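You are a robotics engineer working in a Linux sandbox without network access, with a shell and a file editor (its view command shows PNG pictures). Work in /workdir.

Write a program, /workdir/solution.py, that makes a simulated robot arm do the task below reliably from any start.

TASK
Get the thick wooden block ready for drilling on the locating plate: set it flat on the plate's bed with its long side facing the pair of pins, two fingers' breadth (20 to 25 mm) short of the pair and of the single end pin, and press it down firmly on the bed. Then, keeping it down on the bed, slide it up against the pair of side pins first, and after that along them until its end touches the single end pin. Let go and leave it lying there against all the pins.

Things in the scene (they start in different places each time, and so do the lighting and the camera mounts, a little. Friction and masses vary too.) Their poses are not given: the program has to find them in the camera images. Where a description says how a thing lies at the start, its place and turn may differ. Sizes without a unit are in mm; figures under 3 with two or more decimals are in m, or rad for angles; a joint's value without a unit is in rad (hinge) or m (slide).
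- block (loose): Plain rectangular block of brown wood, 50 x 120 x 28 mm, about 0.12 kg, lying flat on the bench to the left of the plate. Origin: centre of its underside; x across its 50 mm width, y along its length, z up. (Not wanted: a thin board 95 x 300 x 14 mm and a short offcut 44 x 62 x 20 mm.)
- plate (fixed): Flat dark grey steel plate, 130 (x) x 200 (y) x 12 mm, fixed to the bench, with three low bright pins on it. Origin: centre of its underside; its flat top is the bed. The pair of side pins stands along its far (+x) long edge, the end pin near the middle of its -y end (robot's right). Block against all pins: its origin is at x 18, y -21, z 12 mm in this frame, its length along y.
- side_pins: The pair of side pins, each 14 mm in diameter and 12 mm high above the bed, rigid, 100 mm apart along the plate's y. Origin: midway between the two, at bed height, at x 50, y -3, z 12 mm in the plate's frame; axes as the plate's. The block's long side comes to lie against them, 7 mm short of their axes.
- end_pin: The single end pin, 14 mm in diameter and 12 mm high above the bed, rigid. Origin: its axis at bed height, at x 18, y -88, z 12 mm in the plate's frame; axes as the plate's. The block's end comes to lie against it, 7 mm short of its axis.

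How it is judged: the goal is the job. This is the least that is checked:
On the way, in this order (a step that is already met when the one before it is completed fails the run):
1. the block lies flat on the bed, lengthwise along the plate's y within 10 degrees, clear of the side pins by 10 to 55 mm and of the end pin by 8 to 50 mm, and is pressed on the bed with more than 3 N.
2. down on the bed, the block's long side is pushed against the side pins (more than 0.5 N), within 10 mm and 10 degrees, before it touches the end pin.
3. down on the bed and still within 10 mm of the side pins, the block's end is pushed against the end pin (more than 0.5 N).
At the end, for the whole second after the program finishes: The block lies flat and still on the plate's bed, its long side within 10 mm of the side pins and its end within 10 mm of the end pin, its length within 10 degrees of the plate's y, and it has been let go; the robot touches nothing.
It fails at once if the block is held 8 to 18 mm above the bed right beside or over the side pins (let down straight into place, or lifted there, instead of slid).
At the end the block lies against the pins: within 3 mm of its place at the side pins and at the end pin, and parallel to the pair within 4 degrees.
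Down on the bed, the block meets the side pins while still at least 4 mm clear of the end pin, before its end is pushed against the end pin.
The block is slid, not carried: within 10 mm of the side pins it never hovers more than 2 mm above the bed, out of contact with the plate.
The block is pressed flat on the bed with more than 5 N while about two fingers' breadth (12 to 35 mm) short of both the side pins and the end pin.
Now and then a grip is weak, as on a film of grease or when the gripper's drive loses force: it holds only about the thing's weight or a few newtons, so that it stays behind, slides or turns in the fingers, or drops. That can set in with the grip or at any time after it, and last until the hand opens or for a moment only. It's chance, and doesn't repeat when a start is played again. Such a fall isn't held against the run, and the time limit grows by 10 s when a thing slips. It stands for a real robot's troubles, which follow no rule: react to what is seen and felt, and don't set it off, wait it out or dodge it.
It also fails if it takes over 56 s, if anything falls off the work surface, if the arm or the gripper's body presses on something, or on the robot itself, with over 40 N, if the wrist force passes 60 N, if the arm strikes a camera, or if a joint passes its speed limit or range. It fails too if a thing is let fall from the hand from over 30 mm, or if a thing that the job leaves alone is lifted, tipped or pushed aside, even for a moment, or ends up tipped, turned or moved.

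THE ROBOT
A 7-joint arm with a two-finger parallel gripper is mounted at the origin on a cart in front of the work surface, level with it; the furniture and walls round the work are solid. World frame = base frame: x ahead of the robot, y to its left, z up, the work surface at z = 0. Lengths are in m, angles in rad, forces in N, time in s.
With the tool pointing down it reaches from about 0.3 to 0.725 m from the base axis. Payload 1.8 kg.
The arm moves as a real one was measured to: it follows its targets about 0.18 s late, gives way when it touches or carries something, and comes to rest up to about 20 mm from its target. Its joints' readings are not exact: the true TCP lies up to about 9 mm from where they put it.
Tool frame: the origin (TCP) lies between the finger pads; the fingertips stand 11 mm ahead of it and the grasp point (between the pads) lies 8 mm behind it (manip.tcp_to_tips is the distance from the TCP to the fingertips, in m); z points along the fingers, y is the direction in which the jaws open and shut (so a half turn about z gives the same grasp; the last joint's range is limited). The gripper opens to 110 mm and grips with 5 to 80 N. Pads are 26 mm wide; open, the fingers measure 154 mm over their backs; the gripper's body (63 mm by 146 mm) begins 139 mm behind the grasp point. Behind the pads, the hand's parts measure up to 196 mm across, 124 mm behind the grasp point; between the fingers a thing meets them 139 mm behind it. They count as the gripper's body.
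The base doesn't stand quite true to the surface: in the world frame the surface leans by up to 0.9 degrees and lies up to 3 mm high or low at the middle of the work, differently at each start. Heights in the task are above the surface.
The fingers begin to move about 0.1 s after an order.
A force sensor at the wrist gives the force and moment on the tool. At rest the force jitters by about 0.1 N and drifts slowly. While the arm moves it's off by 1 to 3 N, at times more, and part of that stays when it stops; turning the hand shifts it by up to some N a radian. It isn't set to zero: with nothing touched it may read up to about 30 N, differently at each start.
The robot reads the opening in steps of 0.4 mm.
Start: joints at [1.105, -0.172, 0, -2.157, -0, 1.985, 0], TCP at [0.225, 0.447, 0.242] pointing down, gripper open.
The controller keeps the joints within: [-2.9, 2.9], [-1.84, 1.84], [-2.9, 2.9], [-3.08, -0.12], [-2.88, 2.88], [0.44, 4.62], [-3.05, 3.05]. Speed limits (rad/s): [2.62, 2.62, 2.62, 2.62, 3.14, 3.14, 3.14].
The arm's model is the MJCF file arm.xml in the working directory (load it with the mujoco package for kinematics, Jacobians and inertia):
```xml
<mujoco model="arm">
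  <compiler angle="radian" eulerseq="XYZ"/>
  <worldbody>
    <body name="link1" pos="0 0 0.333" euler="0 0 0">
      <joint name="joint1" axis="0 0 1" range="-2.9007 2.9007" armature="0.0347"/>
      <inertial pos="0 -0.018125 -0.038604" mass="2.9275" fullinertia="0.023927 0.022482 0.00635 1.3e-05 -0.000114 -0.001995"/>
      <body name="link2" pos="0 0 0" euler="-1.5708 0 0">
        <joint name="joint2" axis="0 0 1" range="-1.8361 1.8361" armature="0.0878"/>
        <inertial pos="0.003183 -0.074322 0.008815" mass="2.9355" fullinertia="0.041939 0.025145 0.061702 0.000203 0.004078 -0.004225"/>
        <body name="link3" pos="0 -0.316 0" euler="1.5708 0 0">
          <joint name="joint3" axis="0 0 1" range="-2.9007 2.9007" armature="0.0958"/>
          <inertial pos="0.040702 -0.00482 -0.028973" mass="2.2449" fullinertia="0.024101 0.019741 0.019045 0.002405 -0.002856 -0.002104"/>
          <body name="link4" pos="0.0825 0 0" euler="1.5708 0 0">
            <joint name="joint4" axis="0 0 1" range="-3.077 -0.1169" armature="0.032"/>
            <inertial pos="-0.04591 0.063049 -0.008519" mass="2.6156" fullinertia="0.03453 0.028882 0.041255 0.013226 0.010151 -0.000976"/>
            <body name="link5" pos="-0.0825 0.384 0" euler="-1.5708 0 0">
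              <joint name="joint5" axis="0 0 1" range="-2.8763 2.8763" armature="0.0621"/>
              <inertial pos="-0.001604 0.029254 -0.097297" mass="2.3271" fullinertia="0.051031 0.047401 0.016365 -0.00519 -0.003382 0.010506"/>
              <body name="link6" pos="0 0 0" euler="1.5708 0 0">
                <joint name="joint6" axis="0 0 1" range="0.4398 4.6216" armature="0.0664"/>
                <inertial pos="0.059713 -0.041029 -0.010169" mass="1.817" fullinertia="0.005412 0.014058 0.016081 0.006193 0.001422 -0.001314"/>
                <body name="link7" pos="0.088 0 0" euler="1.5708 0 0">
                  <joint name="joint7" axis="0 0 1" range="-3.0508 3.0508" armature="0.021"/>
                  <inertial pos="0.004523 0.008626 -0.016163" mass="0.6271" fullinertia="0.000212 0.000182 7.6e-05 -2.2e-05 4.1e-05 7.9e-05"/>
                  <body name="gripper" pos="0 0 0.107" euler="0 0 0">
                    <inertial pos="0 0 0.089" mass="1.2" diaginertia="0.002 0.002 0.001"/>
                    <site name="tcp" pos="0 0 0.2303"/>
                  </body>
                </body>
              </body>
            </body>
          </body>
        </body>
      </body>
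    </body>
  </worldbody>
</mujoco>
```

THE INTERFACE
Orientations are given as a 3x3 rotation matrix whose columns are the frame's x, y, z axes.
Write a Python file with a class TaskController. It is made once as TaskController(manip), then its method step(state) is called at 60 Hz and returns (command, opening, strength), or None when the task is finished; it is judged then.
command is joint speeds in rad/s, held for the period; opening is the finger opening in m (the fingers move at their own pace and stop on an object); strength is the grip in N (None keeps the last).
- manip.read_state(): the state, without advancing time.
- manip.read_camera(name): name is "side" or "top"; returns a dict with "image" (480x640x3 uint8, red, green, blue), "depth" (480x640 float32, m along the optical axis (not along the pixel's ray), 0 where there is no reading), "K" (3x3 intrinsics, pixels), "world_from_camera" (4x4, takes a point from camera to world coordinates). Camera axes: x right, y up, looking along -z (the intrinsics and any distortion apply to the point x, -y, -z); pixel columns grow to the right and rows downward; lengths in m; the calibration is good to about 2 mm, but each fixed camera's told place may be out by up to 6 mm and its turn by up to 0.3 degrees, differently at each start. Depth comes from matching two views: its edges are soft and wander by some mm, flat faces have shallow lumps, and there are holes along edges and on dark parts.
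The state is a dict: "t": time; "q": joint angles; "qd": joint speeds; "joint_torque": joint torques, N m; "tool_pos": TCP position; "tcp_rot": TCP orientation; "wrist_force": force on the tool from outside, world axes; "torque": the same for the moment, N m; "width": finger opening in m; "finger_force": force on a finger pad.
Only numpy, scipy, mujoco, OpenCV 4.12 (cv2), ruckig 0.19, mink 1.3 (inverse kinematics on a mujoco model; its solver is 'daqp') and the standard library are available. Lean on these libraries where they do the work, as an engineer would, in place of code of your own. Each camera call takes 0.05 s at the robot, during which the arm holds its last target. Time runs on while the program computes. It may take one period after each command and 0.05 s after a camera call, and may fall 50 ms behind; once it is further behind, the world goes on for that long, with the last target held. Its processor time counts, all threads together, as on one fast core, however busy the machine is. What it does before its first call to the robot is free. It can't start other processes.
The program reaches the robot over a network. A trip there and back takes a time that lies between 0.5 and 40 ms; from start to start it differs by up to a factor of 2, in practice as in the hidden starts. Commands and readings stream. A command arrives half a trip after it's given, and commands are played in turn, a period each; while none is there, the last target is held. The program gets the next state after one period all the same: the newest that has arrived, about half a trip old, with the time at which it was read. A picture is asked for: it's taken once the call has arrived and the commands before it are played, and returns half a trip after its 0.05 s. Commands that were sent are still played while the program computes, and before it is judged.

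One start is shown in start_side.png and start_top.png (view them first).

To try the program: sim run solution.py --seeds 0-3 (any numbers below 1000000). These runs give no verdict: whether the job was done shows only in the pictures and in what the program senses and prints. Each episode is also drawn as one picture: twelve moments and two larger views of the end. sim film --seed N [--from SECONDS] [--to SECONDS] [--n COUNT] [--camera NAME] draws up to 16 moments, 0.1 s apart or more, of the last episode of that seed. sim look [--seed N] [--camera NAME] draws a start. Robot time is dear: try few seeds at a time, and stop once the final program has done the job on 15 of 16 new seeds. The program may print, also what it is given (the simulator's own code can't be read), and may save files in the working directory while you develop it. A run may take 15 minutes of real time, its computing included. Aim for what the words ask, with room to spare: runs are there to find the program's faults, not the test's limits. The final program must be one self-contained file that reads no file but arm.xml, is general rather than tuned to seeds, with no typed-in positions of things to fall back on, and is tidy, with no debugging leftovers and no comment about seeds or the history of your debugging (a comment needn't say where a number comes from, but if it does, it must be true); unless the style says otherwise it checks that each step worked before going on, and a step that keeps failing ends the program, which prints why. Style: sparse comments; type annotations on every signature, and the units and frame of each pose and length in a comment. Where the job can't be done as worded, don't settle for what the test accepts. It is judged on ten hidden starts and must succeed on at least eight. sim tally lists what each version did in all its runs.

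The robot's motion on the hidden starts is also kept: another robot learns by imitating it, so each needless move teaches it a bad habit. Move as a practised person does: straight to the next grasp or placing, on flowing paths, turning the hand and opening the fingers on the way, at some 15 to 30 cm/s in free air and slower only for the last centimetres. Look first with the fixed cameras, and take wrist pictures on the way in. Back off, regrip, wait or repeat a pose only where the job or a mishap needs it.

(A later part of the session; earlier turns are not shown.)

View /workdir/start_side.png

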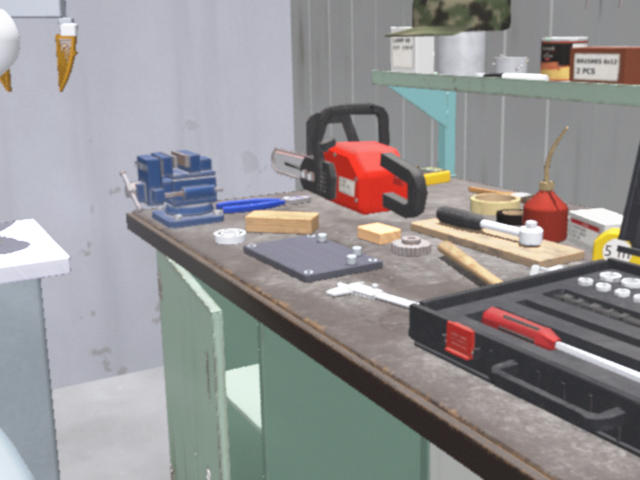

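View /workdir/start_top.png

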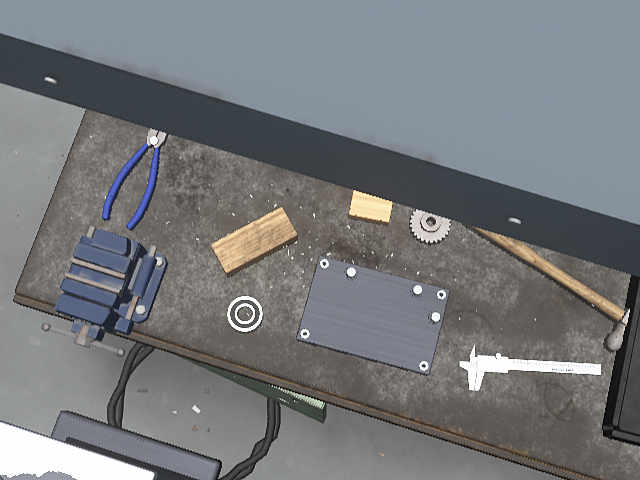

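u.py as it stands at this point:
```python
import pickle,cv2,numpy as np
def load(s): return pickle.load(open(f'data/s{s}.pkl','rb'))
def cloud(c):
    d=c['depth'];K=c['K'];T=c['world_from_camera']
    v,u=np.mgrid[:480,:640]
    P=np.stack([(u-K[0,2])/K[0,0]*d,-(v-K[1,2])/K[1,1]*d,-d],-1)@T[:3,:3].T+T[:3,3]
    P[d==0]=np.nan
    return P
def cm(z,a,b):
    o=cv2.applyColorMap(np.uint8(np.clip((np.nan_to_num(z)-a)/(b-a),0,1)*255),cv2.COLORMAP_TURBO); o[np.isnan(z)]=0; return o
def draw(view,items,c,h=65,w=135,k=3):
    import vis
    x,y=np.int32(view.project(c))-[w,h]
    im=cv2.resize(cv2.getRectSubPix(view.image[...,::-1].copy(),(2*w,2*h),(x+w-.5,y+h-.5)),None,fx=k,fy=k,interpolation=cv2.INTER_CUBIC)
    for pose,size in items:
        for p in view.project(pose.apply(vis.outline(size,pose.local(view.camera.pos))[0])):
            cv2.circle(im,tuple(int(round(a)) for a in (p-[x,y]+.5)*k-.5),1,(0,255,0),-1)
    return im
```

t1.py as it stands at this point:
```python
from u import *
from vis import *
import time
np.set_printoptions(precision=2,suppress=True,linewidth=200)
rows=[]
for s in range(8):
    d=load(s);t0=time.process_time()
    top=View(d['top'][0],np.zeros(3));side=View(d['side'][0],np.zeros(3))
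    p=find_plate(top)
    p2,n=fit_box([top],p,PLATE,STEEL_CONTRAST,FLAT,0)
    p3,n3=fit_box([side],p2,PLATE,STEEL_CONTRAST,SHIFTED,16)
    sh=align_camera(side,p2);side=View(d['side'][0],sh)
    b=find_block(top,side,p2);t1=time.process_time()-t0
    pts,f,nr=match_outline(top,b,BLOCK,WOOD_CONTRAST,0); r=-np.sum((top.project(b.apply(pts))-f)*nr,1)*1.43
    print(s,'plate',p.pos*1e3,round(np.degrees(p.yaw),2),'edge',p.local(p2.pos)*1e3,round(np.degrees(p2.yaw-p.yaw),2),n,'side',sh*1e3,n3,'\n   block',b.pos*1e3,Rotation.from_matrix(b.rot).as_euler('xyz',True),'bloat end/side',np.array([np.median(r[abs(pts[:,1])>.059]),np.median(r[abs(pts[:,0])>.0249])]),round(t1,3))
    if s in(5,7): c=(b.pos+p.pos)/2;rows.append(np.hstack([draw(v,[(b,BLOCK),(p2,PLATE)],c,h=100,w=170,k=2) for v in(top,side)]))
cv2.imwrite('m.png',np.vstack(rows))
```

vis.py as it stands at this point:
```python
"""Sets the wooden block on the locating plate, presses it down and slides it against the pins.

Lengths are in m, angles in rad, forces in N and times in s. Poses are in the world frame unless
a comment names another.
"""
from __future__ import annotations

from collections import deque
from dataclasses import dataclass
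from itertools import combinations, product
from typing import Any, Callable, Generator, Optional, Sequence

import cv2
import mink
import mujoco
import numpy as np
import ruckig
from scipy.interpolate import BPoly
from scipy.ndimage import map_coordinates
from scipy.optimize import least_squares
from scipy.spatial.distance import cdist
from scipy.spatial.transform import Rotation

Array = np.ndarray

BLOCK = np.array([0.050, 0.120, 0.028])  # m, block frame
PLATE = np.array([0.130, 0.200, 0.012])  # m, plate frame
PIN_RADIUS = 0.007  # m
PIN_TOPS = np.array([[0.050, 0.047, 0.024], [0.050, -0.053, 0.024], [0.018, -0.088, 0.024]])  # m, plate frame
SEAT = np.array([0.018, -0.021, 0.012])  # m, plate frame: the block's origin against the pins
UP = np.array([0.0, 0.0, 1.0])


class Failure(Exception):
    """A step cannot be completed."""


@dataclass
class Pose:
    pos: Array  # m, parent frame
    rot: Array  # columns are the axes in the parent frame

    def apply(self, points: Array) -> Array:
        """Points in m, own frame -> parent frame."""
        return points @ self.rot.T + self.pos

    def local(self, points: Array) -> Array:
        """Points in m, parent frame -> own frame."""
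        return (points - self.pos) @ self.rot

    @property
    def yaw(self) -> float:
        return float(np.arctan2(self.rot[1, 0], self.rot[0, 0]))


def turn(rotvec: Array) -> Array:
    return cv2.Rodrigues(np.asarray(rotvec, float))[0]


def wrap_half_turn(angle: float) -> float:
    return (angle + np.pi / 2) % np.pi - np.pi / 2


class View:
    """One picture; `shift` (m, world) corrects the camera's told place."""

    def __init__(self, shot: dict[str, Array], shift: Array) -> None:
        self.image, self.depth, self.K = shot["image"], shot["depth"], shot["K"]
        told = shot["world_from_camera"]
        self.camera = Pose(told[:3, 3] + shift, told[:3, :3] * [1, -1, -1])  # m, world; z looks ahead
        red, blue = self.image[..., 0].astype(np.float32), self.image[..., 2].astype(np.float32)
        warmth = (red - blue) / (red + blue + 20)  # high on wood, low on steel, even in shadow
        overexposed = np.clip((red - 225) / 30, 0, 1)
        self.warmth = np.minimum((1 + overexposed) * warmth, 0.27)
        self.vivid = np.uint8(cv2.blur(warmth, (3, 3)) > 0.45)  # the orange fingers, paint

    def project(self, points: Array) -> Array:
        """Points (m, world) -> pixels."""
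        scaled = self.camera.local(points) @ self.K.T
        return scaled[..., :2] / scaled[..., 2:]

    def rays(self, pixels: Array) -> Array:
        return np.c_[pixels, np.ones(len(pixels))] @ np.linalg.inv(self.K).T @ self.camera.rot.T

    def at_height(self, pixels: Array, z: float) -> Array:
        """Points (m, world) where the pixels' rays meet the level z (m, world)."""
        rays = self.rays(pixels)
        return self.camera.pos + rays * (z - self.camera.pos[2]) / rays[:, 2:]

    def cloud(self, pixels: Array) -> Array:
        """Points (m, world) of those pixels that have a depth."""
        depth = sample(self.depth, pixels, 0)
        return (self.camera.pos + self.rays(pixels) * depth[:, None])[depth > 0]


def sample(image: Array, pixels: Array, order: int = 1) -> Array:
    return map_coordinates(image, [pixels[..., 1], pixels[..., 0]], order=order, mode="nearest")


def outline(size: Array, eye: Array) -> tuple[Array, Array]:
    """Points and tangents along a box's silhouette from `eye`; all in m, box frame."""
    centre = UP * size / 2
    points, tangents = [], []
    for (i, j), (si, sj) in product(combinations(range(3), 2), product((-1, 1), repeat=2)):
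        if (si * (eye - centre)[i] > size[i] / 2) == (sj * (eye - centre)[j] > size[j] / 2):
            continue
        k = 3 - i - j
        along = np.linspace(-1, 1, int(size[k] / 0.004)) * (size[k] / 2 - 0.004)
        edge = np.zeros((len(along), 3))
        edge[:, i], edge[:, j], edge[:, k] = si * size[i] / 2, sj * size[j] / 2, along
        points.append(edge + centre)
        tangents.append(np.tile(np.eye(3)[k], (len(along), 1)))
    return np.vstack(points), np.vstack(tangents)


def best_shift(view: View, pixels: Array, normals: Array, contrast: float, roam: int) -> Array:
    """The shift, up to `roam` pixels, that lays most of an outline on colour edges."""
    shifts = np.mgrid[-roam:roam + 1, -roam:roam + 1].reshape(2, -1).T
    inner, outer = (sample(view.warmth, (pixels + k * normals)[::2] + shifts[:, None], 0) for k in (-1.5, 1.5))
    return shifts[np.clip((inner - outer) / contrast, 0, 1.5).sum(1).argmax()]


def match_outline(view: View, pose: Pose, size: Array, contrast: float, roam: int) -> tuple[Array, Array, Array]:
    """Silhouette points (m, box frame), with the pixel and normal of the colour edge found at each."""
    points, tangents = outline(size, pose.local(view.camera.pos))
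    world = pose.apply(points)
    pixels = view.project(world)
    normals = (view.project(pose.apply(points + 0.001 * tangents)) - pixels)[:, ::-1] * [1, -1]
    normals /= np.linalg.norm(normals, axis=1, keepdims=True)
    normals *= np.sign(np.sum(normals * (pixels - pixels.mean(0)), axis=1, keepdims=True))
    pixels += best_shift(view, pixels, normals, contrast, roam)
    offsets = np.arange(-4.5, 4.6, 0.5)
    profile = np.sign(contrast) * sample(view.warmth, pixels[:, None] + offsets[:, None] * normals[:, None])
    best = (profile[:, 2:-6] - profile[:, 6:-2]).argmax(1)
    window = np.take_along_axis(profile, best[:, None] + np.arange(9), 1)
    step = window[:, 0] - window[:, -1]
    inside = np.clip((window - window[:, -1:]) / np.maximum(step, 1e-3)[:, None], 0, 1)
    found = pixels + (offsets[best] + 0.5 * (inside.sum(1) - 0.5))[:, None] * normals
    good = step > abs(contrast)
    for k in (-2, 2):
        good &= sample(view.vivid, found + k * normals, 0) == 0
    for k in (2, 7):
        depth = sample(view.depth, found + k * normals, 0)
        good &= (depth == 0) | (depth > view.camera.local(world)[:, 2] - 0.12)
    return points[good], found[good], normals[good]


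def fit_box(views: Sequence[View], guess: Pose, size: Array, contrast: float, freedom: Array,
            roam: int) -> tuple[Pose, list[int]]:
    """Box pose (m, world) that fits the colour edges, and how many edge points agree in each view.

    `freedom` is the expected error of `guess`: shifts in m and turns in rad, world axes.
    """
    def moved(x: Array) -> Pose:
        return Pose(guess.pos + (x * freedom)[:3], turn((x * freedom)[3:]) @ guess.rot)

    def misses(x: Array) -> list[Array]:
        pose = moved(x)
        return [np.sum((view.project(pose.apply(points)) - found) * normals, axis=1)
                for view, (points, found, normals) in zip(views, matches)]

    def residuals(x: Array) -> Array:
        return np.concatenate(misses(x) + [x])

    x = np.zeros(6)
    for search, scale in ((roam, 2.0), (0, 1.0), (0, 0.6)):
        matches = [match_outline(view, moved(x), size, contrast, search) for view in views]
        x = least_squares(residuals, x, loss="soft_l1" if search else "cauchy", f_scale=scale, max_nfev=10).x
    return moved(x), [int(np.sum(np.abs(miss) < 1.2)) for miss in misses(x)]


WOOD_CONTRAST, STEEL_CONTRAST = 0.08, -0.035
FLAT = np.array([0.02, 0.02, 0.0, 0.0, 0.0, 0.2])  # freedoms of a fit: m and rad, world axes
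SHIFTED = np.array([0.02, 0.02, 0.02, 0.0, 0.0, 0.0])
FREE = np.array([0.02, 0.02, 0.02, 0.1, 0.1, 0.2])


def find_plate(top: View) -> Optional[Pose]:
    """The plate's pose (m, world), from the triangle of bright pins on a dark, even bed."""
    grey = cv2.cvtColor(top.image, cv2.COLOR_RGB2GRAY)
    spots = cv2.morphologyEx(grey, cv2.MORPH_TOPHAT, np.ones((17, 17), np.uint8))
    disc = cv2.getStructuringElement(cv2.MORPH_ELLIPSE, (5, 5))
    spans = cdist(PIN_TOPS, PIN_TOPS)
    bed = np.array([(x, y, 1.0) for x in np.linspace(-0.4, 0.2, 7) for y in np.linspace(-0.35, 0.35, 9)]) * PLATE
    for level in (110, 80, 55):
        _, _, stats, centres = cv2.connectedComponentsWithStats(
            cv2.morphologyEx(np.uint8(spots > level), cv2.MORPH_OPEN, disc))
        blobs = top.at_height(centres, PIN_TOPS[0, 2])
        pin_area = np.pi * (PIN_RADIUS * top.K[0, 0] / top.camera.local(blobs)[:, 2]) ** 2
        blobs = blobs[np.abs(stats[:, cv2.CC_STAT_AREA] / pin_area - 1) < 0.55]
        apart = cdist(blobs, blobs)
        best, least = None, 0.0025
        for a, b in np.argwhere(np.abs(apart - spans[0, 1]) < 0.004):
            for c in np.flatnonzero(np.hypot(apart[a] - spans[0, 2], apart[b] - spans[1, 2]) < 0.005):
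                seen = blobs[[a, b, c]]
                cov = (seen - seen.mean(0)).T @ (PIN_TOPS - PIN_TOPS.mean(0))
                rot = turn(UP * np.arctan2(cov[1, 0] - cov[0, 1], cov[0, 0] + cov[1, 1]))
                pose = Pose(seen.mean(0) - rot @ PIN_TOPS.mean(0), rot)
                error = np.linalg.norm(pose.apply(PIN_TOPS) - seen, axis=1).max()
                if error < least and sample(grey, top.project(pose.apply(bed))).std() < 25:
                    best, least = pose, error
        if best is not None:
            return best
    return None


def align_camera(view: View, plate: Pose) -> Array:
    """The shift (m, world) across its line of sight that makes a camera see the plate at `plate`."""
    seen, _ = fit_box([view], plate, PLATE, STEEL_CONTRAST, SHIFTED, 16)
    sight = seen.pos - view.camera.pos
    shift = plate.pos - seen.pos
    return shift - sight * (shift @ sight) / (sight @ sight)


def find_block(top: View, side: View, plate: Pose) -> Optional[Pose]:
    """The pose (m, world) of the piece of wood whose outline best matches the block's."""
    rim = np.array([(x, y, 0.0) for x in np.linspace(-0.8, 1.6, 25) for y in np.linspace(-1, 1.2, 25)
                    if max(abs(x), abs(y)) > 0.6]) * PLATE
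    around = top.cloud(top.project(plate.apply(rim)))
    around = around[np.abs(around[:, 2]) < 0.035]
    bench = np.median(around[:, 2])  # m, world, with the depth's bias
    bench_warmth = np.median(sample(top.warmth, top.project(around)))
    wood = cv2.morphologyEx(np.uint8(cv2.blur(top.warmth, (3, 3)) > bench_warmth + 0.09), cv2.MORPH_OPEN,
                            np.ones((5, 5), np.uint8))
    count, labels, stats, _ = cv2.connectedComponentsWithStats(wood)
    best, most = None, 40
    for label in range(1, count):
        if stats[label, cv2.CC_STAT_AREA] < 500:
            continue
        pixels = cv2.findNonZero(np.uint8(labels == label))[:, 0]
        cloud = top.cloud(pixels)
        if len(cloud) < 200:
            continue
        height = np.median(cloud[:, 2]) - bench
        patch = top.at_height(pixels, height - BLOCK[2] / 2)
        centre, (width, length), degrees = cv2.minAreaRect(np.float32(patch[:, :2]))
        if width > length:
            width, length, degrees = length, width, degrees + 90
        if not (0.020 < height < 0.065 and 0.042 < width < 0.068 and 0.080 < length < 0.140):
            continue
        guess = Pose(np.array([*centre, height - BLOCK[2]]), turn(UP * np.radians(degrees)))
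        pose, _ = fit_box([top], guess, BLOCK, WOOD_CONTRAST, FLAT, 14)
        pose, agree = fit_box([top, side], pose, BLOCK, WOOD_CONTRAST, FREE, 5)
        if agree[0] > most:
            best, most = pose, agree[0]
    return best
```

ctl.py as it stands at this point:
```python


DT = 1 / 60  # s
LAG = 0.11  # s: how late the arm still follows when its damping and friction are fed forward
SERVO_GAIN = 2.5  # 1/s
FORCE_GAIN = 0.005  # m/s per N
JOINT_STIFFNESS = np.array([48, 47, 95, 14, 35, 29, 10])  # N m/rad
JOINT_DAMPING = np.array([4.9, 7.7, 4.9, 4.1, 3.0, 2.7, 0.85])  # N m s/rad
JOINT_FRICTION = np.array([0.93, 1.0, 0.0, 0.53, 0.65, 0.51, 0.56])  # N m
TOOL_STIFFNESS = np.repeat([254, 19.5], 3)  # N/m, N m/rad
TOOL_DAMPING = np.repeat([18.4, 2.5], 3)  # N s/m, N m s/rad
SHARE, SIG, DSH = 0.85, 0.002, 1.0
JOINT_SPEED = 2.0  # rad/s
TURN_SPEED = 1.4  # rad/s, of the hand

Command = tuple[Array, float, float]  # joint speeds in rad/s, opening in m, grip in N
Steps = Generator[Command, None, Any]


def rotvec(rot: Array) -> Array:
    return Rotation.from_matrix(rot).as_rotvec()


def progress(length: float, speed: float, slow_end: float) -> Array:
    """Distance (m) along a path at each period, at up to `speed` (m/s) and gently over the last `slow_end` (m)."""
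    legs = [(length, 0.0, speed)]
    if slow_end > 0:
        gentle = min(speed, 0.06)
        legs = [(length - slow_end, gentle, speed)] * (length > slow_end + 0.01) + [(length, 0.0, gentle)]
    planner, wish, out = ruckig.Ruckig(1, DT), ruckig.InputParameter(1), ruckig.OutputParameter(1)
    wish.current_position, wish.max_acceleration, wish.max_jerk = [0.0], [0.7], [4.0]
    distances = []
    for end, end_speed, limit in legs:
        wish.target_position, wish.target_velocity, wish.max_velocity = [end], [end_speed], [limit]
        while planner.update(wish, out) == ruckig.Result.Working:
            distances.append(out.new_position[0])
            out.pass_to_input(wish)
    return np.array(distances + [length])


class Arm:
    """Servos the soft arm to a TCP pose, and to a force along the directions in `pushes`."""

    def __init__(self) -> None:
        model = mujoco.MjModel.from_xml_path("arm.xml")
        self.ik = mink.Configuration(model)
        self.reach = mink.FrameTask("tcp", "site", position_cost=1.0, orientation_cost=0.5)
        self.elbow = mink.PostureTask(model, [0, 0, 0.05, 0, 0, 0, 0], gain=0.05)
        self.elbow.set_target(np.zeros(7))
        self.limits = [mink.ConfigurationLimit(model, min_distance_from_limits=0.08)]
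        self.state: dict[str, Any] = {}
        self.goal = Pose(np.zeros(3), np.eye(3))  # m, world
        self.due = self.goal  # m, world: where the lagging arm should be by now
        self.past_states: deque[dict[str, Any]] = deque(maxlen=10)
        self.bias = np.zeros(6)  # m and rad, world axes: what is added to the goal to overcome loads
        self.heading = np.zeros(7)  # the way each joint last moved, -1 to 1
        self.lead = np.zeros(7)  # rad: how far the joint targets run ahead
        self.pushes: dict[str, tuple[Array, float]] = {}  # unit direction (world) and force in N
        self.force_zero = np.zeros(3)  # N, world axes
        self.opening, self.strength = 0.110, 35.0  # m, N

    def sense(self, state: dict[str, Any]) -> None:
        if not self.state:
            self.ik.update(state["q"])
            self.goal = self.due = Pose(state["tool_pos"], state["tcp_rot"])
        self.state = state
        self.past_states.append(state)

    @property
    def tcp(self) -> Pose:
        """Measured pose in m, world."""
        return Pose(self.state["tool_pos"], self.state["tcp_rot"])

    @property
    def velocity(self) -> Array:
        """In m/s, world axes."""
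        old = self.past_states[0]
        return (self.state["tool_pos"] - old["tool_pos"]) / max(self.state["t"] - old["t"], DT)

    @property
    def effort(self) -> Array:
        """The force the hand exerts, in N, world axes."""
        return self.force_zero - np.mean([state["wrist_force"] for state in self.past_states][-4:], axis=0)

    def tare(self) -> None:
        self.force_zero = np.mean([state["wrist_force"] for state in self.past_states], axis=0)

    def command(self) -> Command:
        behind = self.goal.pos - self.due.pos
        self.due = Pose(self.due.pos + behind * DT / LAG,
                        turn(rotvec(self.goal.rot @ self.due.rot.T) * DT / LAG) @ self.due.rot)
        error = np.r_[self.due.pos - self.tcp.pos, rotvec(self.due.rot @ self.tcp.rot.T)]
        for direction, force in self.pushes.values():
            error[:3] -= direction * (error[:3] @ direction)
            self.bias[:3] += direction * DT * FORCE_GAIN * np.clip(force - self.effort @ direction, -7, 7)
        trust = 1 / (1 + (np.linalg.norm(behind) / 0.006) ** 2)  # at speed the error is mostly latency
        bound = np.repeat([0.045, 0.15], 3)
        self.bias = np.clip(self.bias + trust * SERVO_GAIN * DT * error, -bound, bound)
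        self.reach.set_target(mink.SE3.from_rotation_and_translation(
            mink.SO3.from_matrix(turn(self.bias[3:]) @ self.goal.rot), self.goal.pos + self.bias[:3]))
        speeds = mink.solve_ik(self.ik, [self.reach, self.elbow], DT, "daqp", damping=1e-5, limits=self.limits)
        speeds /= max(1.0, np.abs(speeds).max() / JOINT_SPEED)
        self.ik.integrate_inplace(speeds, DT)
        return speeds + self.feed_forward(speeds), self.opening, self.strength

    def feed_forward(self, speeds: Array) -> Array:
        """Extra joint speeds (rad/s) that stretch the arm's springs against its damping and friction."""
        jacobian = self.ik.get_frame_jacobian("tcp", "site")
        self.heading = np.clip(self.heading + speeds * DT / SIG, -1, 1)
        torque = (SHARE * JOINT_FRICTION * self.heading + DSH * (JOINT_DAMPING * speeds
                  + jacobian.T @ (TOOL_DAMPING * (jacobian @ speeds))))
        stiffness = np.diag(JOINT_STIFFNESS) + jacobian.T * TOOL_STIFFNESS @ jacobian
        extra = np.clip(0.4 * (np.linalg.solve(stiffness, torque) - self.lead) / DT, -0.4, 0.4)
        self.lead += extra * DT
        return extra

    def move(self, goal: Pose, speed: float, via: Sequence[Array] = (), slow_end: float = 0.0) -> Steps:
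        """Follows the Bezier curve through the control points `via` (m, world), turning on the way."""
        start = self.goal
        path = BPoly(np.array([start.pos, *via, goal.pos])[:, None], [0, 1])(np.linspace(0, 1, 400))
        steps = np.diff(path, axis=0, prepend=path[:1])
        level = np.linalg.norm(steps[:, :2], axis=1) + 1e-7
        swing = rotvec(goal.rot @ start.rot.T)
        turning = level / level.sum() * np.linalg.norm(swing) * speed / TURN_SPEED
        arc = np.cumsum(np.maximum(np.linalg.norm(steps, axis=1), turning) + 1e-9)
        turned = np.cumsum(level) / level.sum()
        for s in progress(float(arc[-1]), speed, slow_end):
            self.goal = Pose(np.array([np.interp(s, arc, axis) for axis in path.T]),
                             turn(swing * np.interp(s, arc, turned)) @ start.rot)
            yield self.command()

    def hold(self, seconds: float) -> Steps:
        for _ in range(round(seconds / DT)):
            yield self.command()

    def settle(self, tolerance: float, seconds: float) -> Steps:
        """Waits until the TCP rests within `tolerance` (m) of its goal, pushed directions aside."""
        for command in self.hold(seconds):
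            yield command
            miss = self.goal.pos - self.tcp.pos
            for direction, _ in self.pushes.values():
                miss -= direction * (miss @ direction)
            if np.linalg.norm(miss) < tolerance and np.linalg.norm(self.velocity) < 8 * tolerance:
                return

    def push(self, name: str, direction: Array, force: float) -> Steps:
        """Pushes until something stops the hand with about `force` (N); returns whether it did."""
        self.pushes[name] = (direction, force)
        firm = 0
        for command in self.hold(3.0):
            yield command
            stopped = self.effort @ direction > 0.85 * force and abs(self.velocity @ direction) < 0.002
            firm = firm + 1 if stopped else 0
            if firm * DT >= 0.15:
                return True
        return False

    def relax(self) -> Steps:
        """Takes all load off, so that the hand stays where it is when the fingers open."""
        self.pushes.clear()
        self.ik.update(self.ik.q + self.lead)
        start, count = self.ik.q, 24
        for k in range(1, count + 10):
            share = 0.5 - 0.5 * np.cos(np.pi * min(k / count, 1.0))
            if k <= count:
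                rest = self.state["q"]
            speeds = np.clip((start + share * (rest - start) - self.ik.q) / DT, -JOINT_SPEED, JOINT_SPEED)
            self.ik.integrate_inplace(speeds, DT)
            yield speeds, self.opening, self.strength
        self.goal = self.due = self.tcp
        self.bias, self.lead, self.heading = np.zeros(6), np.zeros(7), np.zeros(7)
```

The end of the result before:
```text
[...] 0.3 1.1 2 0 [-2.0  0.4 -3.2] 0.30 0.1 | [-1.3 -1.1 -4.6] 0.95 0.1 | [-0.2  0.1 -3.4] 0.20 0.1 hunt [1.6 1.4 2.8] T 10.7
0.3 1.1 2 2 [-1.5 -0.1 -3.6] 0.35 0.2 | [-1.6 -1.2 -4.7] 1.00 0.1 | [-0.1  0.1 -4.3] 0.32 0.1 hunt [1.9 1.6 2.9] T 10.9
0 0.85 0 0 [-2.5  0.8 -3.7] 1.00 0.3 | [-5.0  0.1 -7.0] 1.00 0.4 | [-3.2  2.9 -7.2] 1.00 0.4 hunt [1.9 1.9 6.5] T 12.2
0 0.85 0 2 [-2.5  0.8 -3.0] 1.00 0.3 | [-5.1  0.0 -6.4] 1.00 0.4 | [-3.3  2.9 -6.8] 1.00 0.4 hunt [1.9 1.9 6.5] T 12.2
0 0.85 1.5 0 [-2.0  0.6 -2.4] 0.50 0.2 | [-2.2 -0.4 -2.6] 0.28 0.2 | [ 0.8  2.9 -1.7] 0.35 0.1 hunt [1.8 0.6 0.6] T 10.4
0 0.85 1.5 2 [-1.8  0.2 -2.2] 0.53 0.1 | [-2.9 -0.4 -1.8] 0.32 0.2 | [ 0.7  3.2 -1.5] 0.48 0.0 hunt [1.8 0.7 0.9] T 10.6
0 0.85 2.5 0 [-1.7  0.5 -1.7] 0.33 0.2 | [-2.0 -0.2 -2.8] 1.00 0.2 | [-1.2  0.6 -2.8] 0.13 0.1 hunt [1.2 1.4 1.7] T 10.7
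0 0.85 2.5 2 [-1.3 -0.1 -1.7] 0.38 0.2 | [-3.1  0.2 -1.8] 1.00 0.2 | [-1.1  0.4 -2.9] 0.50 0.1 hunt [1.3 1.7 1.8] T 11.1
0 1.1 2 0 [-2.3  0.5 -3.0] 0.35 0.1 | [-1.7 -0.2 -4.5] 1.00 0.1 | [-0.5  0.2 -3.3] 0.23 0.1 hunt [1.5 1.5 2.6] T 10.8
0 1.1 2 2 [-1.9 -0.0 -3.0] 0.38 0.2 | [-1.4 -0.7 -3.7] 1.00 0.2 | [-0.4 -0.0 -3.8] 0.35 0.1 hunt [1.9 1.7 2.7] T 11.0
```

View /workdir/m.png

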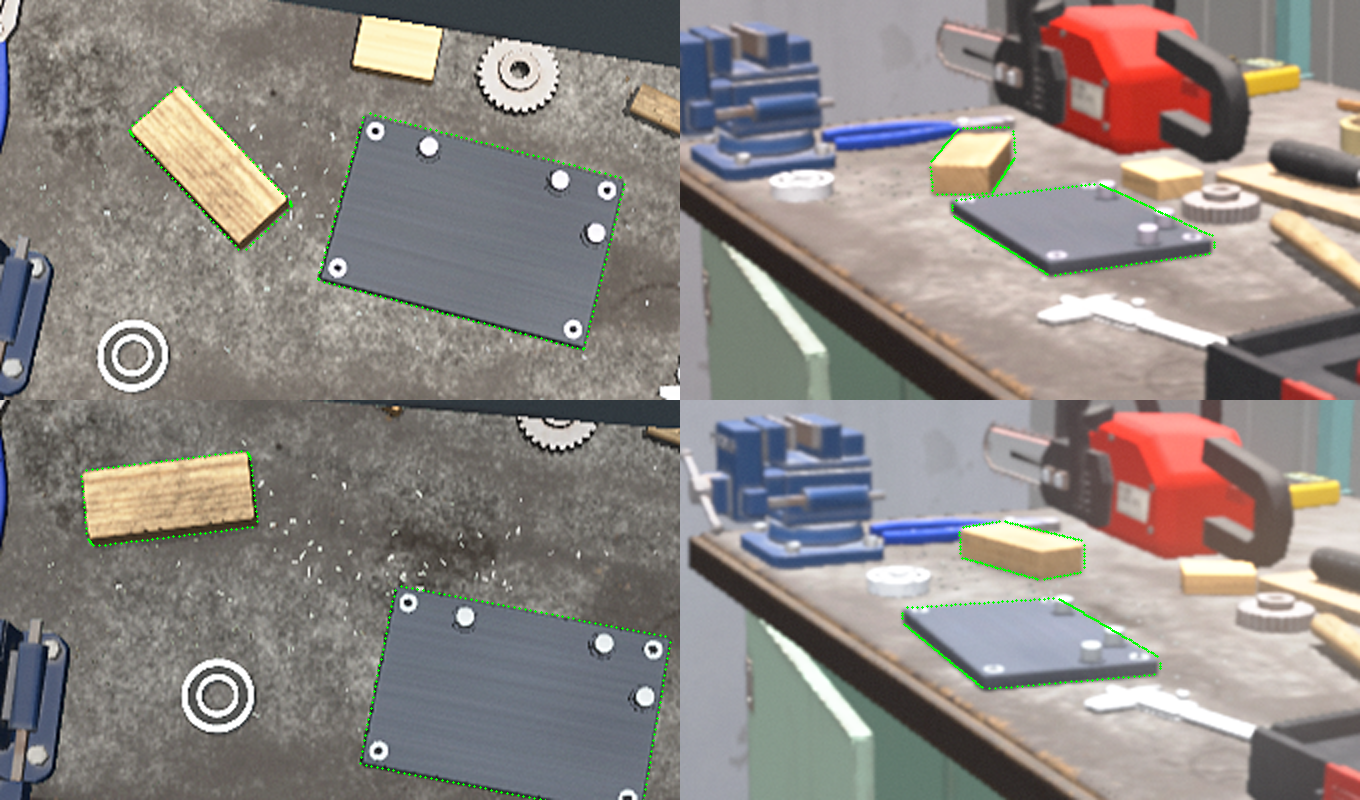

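```bash
cd /workdir; python - <<'E'
s=open('vis.py').read()
s=s.replace("    good = step > abs(contrast)\n","    good = (step > abs(contrast)) & (window[:, 0] > np.percentile(window[:, 0], 85) - 0.08)\n")
s=s.replace('''class Failure(Exception):
    """A step cannot be completed."""''','''class Mishap(Exception):
    """A step did not work; the block is resting on something or has left the hand."""''')
s=s.replace('''        if best is not None:
            return best
''','''        if best is not None:
            refined, agree = fit_box([top], best, PLATE, STEEL_CONTRAST, FLAT, 0)
            return refined if agree[0] > 100 and np.linalg.norm(refined.pos - best.pos) < 0.003 else best
''')
open('vis.py','w').write(s)
s=open('ctl.py').read()
s=s.replace("LAG = 0.11  # s: how late the arm still follows when its damping and friction are fed forward\nSERVO_GAIN = 2.5","LAG = 0.22  # s: how late the arm is seen to follow\nSERVO_GAIN = 2.0")
s=''.join(l for l in s.splitlines(True) if not l.startswith(('JOINT_DAMP','TOOL_DAMP','SHARE,')))
s=s.replace("[0.93, 1.0, 0.0, 0.53, 0.65, 0.51, 0.56])  # N m","[0.8, 0.85, 0.0, 0.45, 0.55, 0.43, 0.48])  # N m, the part that is fed forward")
s=s.replace('''        torque = (SHARE * JOINT_FRICTION * self.heading + DSH * (JOINT_DAMPING * speeds
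                  + jacobian.T @ (TOOL_DAMPING * (jacobian @ speeds))))
''','''        torque = JOINT_FRICTION * self.heading + jacobian[:3].T @ self.goal.rot[2] * self.payload
''').replace("DT / SIG","DT / 0.002").replace("its damping and friction","friction and payload")
s=s.replace("        self.opening, self.strength = 0.110, 35.0  # m, N\n","        self.payload = 0.0  # N\n        self.opening, self.strength = 0.110, 40.0  # m, N\n")
open('ctl.py','w').write(s)
E
cat > task.py <<'E'


GAP = 0.0222  # m left to the side pins and the end pin when the block is set down
STAGE = SEAT + [-GAP, GAP, 0.0]  # m, plate frame
GRASP = np.array([0.0, 0.005, 0.023])  # m, block frame: the TCP, so that the far finger passes between the pins
LEAN = 0.21  # rad about the jaws' axis; it leaves the block's leading end in the top camera's view
OPENING = 0.084  # m
HOVER = 0.027  # m above the bed
BLOCK_WEIGHT = 1.2  # N
PRESS, HOLD_DOWN, NUDGE, GUIDE = 13.0, 6.0, 5.0, 3.0  # N: on the bed, while sliding, into pins, along pins
ATTEMPTS = 4


def tilt(pose: Pose) -> float:
    return float(np.arccos(np.clip(pose.rot[2, 2], -1, 1)))


def raised(point: Array, z: float) -> Array:
    """`point` (m, world), lifted to at least the level z (m, world)."""
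    return np.array([point[0], point[1], max(point[2], z)])


def until(steps: Steps, condition: Callable[[], Optional[bool]]) -> Steps:
    """Runs `steps`, stopping early once `condition` holds; returns whether it did."""
    for command in steps:
        yield command
        if condition():
            return True
    return False


class TaskController:
    def __init__(self, manip: Any) -> None:
        self.manip = manip
        self.arm = Arm()
        self.plate = Pose(np.zeros(3), np.eye(3))  # m, world
        self.side_shift = np.zeros(3)  # m, world: brings the side camera in line with the top one
        self.hand_eye = np.zeros(3)  # m, world: from where a point is seen to where the arm finds it
        self.in_hand = Pose(np.zeros(3), np.eye(3))  # the block in m, tool frame
        self.last_block = Pose(np.zeros(3), np.eye(3))  # m, world: where the block was last known to be
        self.pressed = False
        self.steps = self.run()

    def step(self, state: dict[str, Any]) -> Optional[Command]:
        self.arm.sense(state)
        return next(self.steps, None)

    def run(self) -> Steps:
        block = self.survey()
        for _ in range(ATTEMPTS):
            if block is None:
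                print("Stopping: cannot see both the plate and the block.")
                return
            try:
                yield from self.locate_block(block)
                print("Done: the block lies on the line of the side pins and against the end pin.")
                return
            except Mishap as mishap:
                print(f"{self.arm.state['t']:.1f} s: {mishap}")
            block = yield from self.recover()
        yield from self.withdraw()
        print(f"Stopping: the block is not in place after {ATTEMPTS} attempts.")

    def locate_block(self, block: Pose) -> Steps:
        """The whole job, for a block at rest at `block` (m, world)."""
        yield from self.grasp(block)
        if self.lies_on_bed(block):
            self.arm.tare()
        else:
            self.pressed = False
            yield from self.carry()
            yield from self.set_down()
        if not self.pressed or self.plate.local(block.pos)[1] > STAGE[1] + 0.003:
            yield from self.press()
        yield from self.slide_to_side_pins()
        yield from self.slide_to_end_pin()
        yield from self.let_go()
        yield from self.withdraw()
        self.check_seated()

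    def look(self) -> tuple[View, View]:
        top, side = self.manip.read_camera("top"), self.manip.read_camera("side")
        return View(top, np.zeros(3)), View(side, self.side_shift)

    def survey(self) -> Optional[Pose]:
        """Finds the plate and returns the block's pose (m, world)."""
        for _ in range(3):
            self.side_shift = np.zeros(3)
            top, side = self.look()
            plate = find_plate(top)
            if plate is None:
                continue
            self.plate, self.side_shift = plate, align_camera(side, plate)
            self.hand_eye = -self.side_shift * [0.5, 0.5, 0.0]
            side.camera.pos += self.side_shift
            block = find_block(top, side, plate)
            if block is not None:
                flat = Pose(block.pos * [1, 1, 0], turn(UP * block.yaw))
                return fit_box([top], flat, BLOCK, WOOD_CONTRAST, FLAT, 3)[0]
        return None

    def track(self, guess: Pose, roam: int) -> Optional[Pose]:
        """The block's pose (m, world) if both cameras see it within `roam` pixels of `guess`."""
        pose, agree = fit_box(self.look(), guess, BLOCK, WOOD_CONTRAST, FREE, roam)
        return pose if min(agree) >= 18 else None

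    def held(self) -> Pose:
        """The block's pose (m, world) if it has not moved in the fingers."""
        return Pose(self.arm.tcp.apply(self.in_hand.pos), self.arm.tcp.rot @ self.in_hand.rot)

    def sight_held(self, roam: int) -> Optional[Pose]:
        """Measures the held block's pose (m, world) and notes how it sits in the hand."""
        seen = self.track(self.held(), roam)
        self.arm.sense(self.manip.read_state())
        if seen is not None:
            self.in_hand.pos = self.arm.tcp.local(seen.pos)
        return seen

    def hand_for(self, place: Array) -> Pose:
        """The TCP pose (m, world) that holds the block square at `place` (m, plate frame)."""
        rot = self.plate.rot @ self.in_hand.rot.T
        return Pose(self.plate.apply(place) - rot @ self.in_hand.pos, rot)

    def lies_on_bed(self, block: Pose) -> bool:
        """Whether the block (m, world) can be slid into place from where it is."""
        x, y, z = self.plate.local(block.pos) - SEAT
        square = abs(wrap_half_turn(block.yaw - self.plate.yaw)) < 0.5
        return bool(square and tilt(block) < 0.08 and abs(z) < 0.005 and -0.07 < x < 0.012 and -0.01 < y < 0.09)

    def check_grip(self) -> None:
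        if self.arm.state["width"] < BLOCK[0] - 0.010:
            raise Mishap("the block is not in the fingers")
        self.last_block = self.held()

    def check_slide(self) -> None:
        self.check_grip()
        if self.plate.local(self.held().pos)[2] < SEAT[2] - 0.004 or self.arm.state["width"] > BLOCK[0] + 0.003:
            raise Mishap("the block slips in the fingers")
        if np.linalg.norm(self.arm.effort) > 28:
            raise Mishap("the block is jammed")

    def grasp(self, block: Pose) -> Steps:
        """Grips the block (m, world) across its width."""
        arm = self.arm
        if block.rot[:, 1] @ self.plate.rot[:, 1] < 0:
            block = Pose(block.pos, block.rot * [-1, -1, 1])
        self.last_block = block
        target = block.apply(GRASP) + self.hand_eye
        attitude = self.choose_attitude(block)
        straddles = np.all(np.abs((arm.tcp.pos - target) @ block.rot) < [0.012, 0.04, 0.014])
        level = max(arm.goal.pos[2], target[2] + 0.06)
        via = [raised(target, level)] * 2
        if arm.goal.pos[2] < level:
            via.insert(0, raised(arm.goal.pos, level))
        if arm.opening > OPENING and not arm.goal.pos[2] < 0.21:
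            arm.opening = OPENING

        def touches() -> bool:
            if arm.tcp.pos[2] > target[2] + 0.035:
                arm.tare()
            return bool(arm.effort[2] < -6)

        arm.tare()
        approach = arm.move(Pose(target, block.rot @ attitude), 0.30, [] if straddles else via, 0.025)
        if (yield from until(approach, touches)) or (yield from until(arm.settle(0.003, 0.7), touches)):
            if arm.tcp.pos[2] > target[2] + 0.007:
                raise Mishap("a finger landed on something")
            yield from arm.move(Pose(arm.tcp.pos + 0.008 * UP, arm.goal.rot), 0.06)
        arm.opening = 0.0
        yield from until(arm.hold(1.0), lambda: arm.state["finger_force"] > 0.8 * arm.strength)
        yield from arm.hold(0.05)
        if abs(arm.state["width"] - BLOCK[0]) > 0.006 or arm.state["finger_force"] < 0.5 * arm.strength:
            raise Mishap("no firm grip on the block")
        jaws = block.rot.T @ arm.tcp.rot[:, 2]
        attitude = turn([LEAN + np.arctan2(jaws[1], -jaws[2]), 0, 0]) @ attitude
        grasp = block.local(arm.tcp.pos - self.hand_eye) * [0, 1, 1]
        self.in_hand = Pose(-grasp @ attitude, attitude.T)

    def choose_attitude(self, block: Pose) -> Array:
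        """Of the two tool orientations (block frame) for the grasp, the nearer one that the wrist can carry through."""
        def cost(attitude: Array) -> float:
            total = float(np.linalg.norm(rotvec(block.rot @ attitude @ self.arm.goal.rot.T)))
            wrist, hand = self.arm.state["q"][6], self.arm.tcp
            for place in (block, self.plate):
                following = Pose(place.pos, place.rot @ attitude)
                wrist += np.arctan2(*following.pos[1::-1]) - np.arctan2(*hand.pos[1::-1])
                wrist -= rotvec(following.rot @ hand.rot.T)[2]
                total += 100 * max(abs(wrist) - 2.65, 0.0)
                hand = following
            return total

        upright = np.array([[0.0, 1.0, 0.0], [1.0, 0.0, 0.0], [0.0, 0.0, -1.0]])
        return min((turn([-LEAN, 0, 0]) @ (upright * [way, way, 1]) for way in (1, -1)), key=cost)

    def carry(self) -> Steps:
        arm = self.arm
        arm.payload = BLOCK_WEIGHT
        hover = self.hand_for(STAGE + HOVER * UP)
        hover.pos += self.hand_eye
        level = max(hover.pos[2] + 0.035, arm.goal.pos[2] + 0.06)
        via = [raised(arm.goal.pos, level)] * 2 + [raised(hover.pos, level)]
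        yield from until(arm.move(hover, 0.22, via), self.check_grip)
        yield from until(arm.settle(0.004, 0.5), self.check_grip)
        self.in_hand.pos -= self.hand_eye @ arm.tcp.rot

    def set_down(self) -> Steps:
        arm = self.arm
        self.sight_held(14)
        arm.tare()
        down = self.hand_for(STAGE)

        def touches() -> bool:
            self.check_grip()
            return bool(arm.effort[2] < -4)

        yield from until(arm.move(down, 0.045, [raised(down.pos, arm.goal.pos[2] - 0.008)] * 2), touches)

    def press(self) -> Steps:
        arm = self.arm
        for _ in range(3):
            if np.linalg.norm((arm.goal.pos - self.hand_for(STAGE).pos)[:2]) > 0.001:
                arm.pushes["bed"] = (-UP, HOLD_DOWN / 2)
                yield from until(arm.move(self.slid_to(STAGE), 0.05), self.check_slide)
                yield from until(arm.settle(0.001, 1.0), self.check_slide)
            yield from self.push("bed", -UP, PRESS)
            yield from until(arm.hold(0.2), self.check_slide)
            seen = self.sight_held(8)
            if seen is None or not self.lies_on_bed(seen):
                raise Mishap("the block does not lie flat on the bed")
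            if np.abs(self.plate.local(seen.pos) - STAGE)[:2].max() < 0.002:
                self.pressed = True
                return
        raise Mishap("the block is not 20 to 25 mm short of the pins")

    def slid_to(self, place: Array) -> Pose:
        """The goal (m, world) that slides the block to `place` (m, plate frame) at the present level."""
        hand = self.hand_for(place)
        hand.pos[2] = self.arm.goal.pos[2]
        return hand

    def push(self, name: str, direction: Array, force: float) -> Steps:
        """Pushes the block along `direction` (world) until it rests on the named stop with `force` (N)."""
        arm, firm = self.arm, 0
        arm.pushes[name] = (direction, force)
        for command in arm.hold(3.0):
            yield command
            self.check_slide()
            stopped = arm.effort @ direction > 0.85 * force and abs(arm.velocity @ direction) < 0.002
            firm = firm + 1 if stopped else 0
            if firm * DT >= 0.15:
                return
        raise Mishap(f"the block does not come to rest on the {name}")

    def slide(self, name: str, direction: Array) -> Steps:
        """Slides the block along `direction` (world) until the named stop is felt where it should be."""
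        arm, drag = self.arm, []

        def remaining() -> float:
            return float((self.plate.apply(SEAT) - self.held().pos) @ direction)

        def arrives() -> bool:
            self.check_slide()
            if remaining() > 0.002:
                drag.append(arm.effort @ direction)
            return remaining() < 0.002

        end = self.hand_for(SEAT)
        end.pos = arm.goal.pos + direction * ((end.pos - arm.goal.pos) @ direction)
        yield from until(arm.move(end, 0.035), lambda: arrives() and False)
        yield from until(arm.hold(0.4), arrives)
        friction = float(np.clip(np.median(drag[-20:] or [2.0]), 1.0, 8.0))
        yield from self.push(name, direction, friction + NUDGE)
        if abs(remaining()) > 0.004:
            raise Mishap(f"the hand stopped {1000 * remaining():.0f} mm short of its place at the {name}")

    def slide_to_side_pins(self) -> Steps:
        self.arm.pushes["bed"] = (-UP, HOLD_DOWN)
        yield from self.slide("side pins", self.plate.rot[:, 0])

    def slide_to_end_pin(self) -> Steps:
        self.arm.pushes["side pins"] = (self.plate.rot[:, 0], GUIDE)
        yield from self.slide("end pin", -self.plate.rot[:, 1])

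    def let_go(self) -> Steps:
        yield from self.arm.relax()
        self.arm.opening, self.arm.payload = OPENING, 0.0
        yield from until(self.arm.hold(1.0), lambda: self.arm.state["width"] > OPENING - 0.012)

    def withdraw(self) -> Steps:
        hand = self.arm.goal
        yield from self.arm.move(Pose(hand.pos - 0.09 * hand.rot[:, 2], hand.rot), 0.2)
        yield from self.arm.settle(0.008, 0.5)

    def check_seated(self) -> None:
        seen = self.track(Pose(self.plate.apply(SEAT), self.plate.rot), 8)
        if seen is None or not self.lies_on_bed(seen):
            raise Mishap("the block is not seen at the pins")
        miss = np.abs(self.plate.local(seen.pos) - SEAT)[:2].max()
        skew = abs(wrap_half_turn(seen.yaw - self.plate.yaw))
        if miss > 0.002 or skew > np.radians(2.5):
            raise Mishap(f"the block lies {1000 * miss:.1f} mm and {np.degrees(skew):.1f} degrees out of place")

    def recover(self) -> Steps:
        """Opens the hand and returns the block's pose (m, world), moving aside only if the arm hides it."""
        arm = self.arm
        yield from self.let_go()
        block = self.track(self.at_rest(self.last_block), 14)
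        for _ in range(2):
            if block is not None:
                break
            above = raised(arm.goal.pos, 0.20)
            yield from arm.move(Pose(above + [0.0, 0.10, 0.0], arm.goal.rot), 0.3, [above])
            yield from arm.settle(0.01, 0.5)
            block = find_block(*self.look(), self.plate)
        if block is not None and tilt(block) < 0.07 and abs(block.pos[2] - self.at_rest(block).pos[2]) < 0.008:
            return self.at_rest(block)
        return block

    def at_rest(self, block: Pose) -> Pose:
        """The block (m, world) laid flat on the bed or the bench beneath it."""
        over_plate = np.all(np.abs(self.plate.local(block.pos))[:2] < PLATE[:2] / 2)
        return Pose(np.array([*block.pos[:2], PLATE[2] * over_plate]), turn(UP * block.yaw))
E
python - <<'E'
s=open('ctl.py').read()
a=s.index('    def push(');b=s.index('    def relax')
open('ctl.py','w').write(s[:a]+s[b:])
E
cat > dbg_tail.py <<'E'


import pickle
np.set_printoptions(precision=1,suppress=True,linewidth=200,floatmode='fixed')
_Base=TaskController
_fit=fit_box
def fit_box(*a):
    global _n
    r=_fit(*a);_n=r[1];return r
class TaskController(_Base):
    def __init__(s,m):
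        s.log=[];s.pics=[];s.ph='';s.name=None
        class M:
            def read_camera(_,n): c=m.read_camera(n);s.pics.append((s.arm.state['t'],n,c));return c
            def read_state(_): return m.read_state()
        super().__init__(M())
    def track(s,g,r):
        p=super().track(g,r);f=lambda p:'%s %s'%((s.plate.local(p.pos)-SEAT)*1e3,np.degrees(rotvec(s.plate.rot.T@p.rot)))
        print('%.1f %s: guess %s seen %s %s'%(s.arm.state['t'],s.ph,f(g),p and f(p),_n));s.pics.append((s.arm.state['t'],'fit',(g.pos,g.rot,r,p and (p.pos,p.rot))));return p
    def step(s,st):
        c=super().step(st);g=s.steps;n=[]
        while g is not None: n.append(g.__name__);g=g.gi_yieldfrom
        s.ph='/'.join(x for x in n if x not in('run','locate_block','until'))
        if c is not None: c=s.fault(st,c)
        a=s.arm;s.log.append(dict(st,ph=s.ph,goal=a.goal.pos.copy(),grot=a.goal.rot,bias=a.bias.copy(),eff=a.effort,held=s.held().pos,v=None if c is None else c[0]))
        if c is None:
            n='data/r_%d_%d.pkl'%(s.plate.pos[0]*1e3,-s.plate.pos[1]*1e3);print(n)
            pickle.dump((s.log,s.pics,s.plate.pos,s.plate.rot,s.side_shift),open(n,'wb'))
        return c
    def fault(s,st,c): return c
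E
cat > show.py <<'E'
import sys
from u import *
from vis import *
np.set_printoptions(precision=1,suppress=True,linewidth=200,formatter={'float':lambda x:'%5.1f'%x})
L,pics,pp,R,sh=pickle.load(open(sys.argv[1],'rb'));a,b,k=map(float,sys.argv[2:5])
print('t phase | held-seat | goal-tcp | roterr | effort | tz width ff')
for l in L[::int(k)]:
    if a<=l['t']<=b: print('%5.2f %-26s'%(l['t'],l['ph'][-26:]),((l['held']-pp)@R-SEAT)*1e3,(l['goal']-l['tool_pos'])@R*1e3,Rotation.from_matrix(l['tcp_rot']@l['grot'].T).as_rotvec(True)@R,l['eff']@R,'%.2f %.1f %.0f'%((l['torque']+np.cross(-.2303*l['tcp_rot'][:,2],l['wrist_force']))[2],l['width']*1e3,l['finger_force']))
E
cat > mk.sh <<'E'
cat vis.py ctl.py task.py > solution.py; cat solution.py dbg_tail.py > dbg.py
E
sh mk.sh; python t1.py | grep block; sim run dbg.py --seeds 0-1
python - <<'E'
from u import *
for s in range(8):
    Q=cloud(load(s)['side'][0]).reshape(-1,3);Q=Q[(Q[:,0]>.55)&(Q[:,1]<.0)&(Q[:,1]>-.5)]
    print([np.percentile(Q[(Q[:,2]>a)&(Q[:,2]<b),0],.5).round(3) for a,b in((.06,.12),(.12,.2),(.2,.5))])
E
```

```text
   block [ 592.16 -147.58    1.38] [-0.12 -1.07 82.48] bloat end/side [-0.44 -0.17] 0.094
   block [ 557.83 -205.52   -1.67] [  0.48   0.59 139.35] bloat end/side [-0.62 -0.03] 0.082
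   block [ 581.51 -119.45    3.66] [ 0.23 -0.71 24.6 ] bloat end/side [-0.28 -0.5 ] 0.077
   block [ 567.94 -211.74    1.2 ] [  0.47   2.4  159.29] bloat end/side [-0.64 -0.23] 0.081
   block [ 567.   -162.24   -0.29] [ 0.79 -0.17 76.7 ] bloat end/side [-0.89 -0.41] 0.083
   block [ 532.47 -178.76    8.09] [ -3.5    2.16 142.94] bloat end/side [-1.49 -0.02] 0.097
   block [ 567.41 -194.26   -0.84] [ 0.02  0.45 35.36] bloat end/side [ 0.04 -0.39] 0.079
   block [ 556.26 -136.18    5.04] [ 0.62 -2.39 12.02] bloat end/side [-0.33 -0.44] 0.078
seed 0: ran (18.35 s)
  peaks (forces smoothed over 0.04 s; joint_speed as a share of its limit): {'wrist_N': 13.09, 'joint_speed': 0.47}
  printed:
    6.3 carry: guess [-24.3  24.4  27.9] [0.5 0.2 0.4] seen [-24.1  28.7  29.7] [ 0.1  2.3 -0.4] [45, 70]
    8.3 press: guess [-19.1  19.1  -0.2] [-0.6 -0.5 -0.0] seen [-18.3  19.3  -0.5] [ 0.2  0.5 -0.9] [43, 72]
    10.4 press: guess [-21.0  22.1  -0.7] [-0.2 -0.1 -0.2] seen [-20.4  21.1  -0.6] [ 0.2  0.7 -0.9] [44, 70]
    16.9 withdraw/settle: guess [-0.0  0.0  0.0] [0.0 0.0 0.0] seen [ 0.3  0.0 -0.9] [ 0.4  1.4 -1.0] [53, 93]
    Done: the block lies on the line of the side pins and against the end pin.
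    data/r_421_292.pkl
seed 1: ran (23.98 s, 0.05 s of it while the program computed)
  peaks (forces smoothed over 0.04 s; joint_speed as a share of its limit): {'wrist_N': 13.05, 'joint_speed': 0.44}
  printed:
    7.0 carry: guess [-19.8  26.8  25.7] [0.1 0.3 0.1] seen [-18.4  30.3  24.3] [-0.3  0.9  0.9] [48, 76]
    9.0 press: guess [-20.0  18.2  -0.4] [-0.7 -0.4 -0.0] seen [-20.3  18.6  -0.1] [-0.6  0.6  1.3] [47, 76]
    9.5 press: guess [-20.3  18.7  -0.2] [-0.7 -0.4  0.0] seen [-20.3  18.6  -0.1] [-0.6  0.6  1.3] [47, 76]
    10.0 press: guess [-20.3  18.7  -0.1] [-0.6 -0.4  0.1] seen [-20.3  18.7  -0.1] [-0.6  0.5  1.4] [48, 76]
    10.1 s: the block is not 20 to 25 mm short of the pins
    10.9 recover/let_go: guess [-20.3  18.7  -0.0] [0.0 0.0 0.1] seen [-20.0  18.7  -0.3] [-0.5  0.7  1.6] [57, 72]
    13.9 press: guess [-22.1  19.9  -0.3] [-0.4 -0.1 -0.1] seen [-26.1  24.0  -0.3] [-0.5  1.1  0.3] [49, 77]
    16.2 press: guess [-22.6  22.2  -0.4] [-0.1  0.1  0.1] seen [-23.2  21.1  -0.3] [-0.5  1.2  0.4] [50, 77]
    22.5 withdraw/settle: guess [-0.0  0.0  0.0] [0.0 0.0 0.0] seen [ 0.1  0.5 -0.4] [-0.1  0.7 -0.2] [60, 92]
    Done: the block lies on the line of the side pins and against the end pin.
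    data/r_433_356.pkl
seed 0 drawn, picture: /workdir/pics/film_11_0.png
seed 1 drawn, picture: /workdir/pics/film_11_1.png
2 run
[np.float64(0.664), np.float64(0.663), np.float64(0.831)]
[np.float64(0.671), np.float64(0.668), np.float64(0.84)]
[np.float64(0.663), np.float64(0.658), np.float64(0.816)]
[np.float64(0.67), np.float64(0.671), np.float64(0.838)]
[np.float64(0.66), np.float64(0.659), np.float64(0.847)]
[np.float64(0.663), np.float64(0.66), np.float64(0.828)]
[np.float64(0.67), np.float64(0.669), np.float64(0.841)]
[np.float64(0.661), np.float64(0.662), np.float64(0.827)]
```

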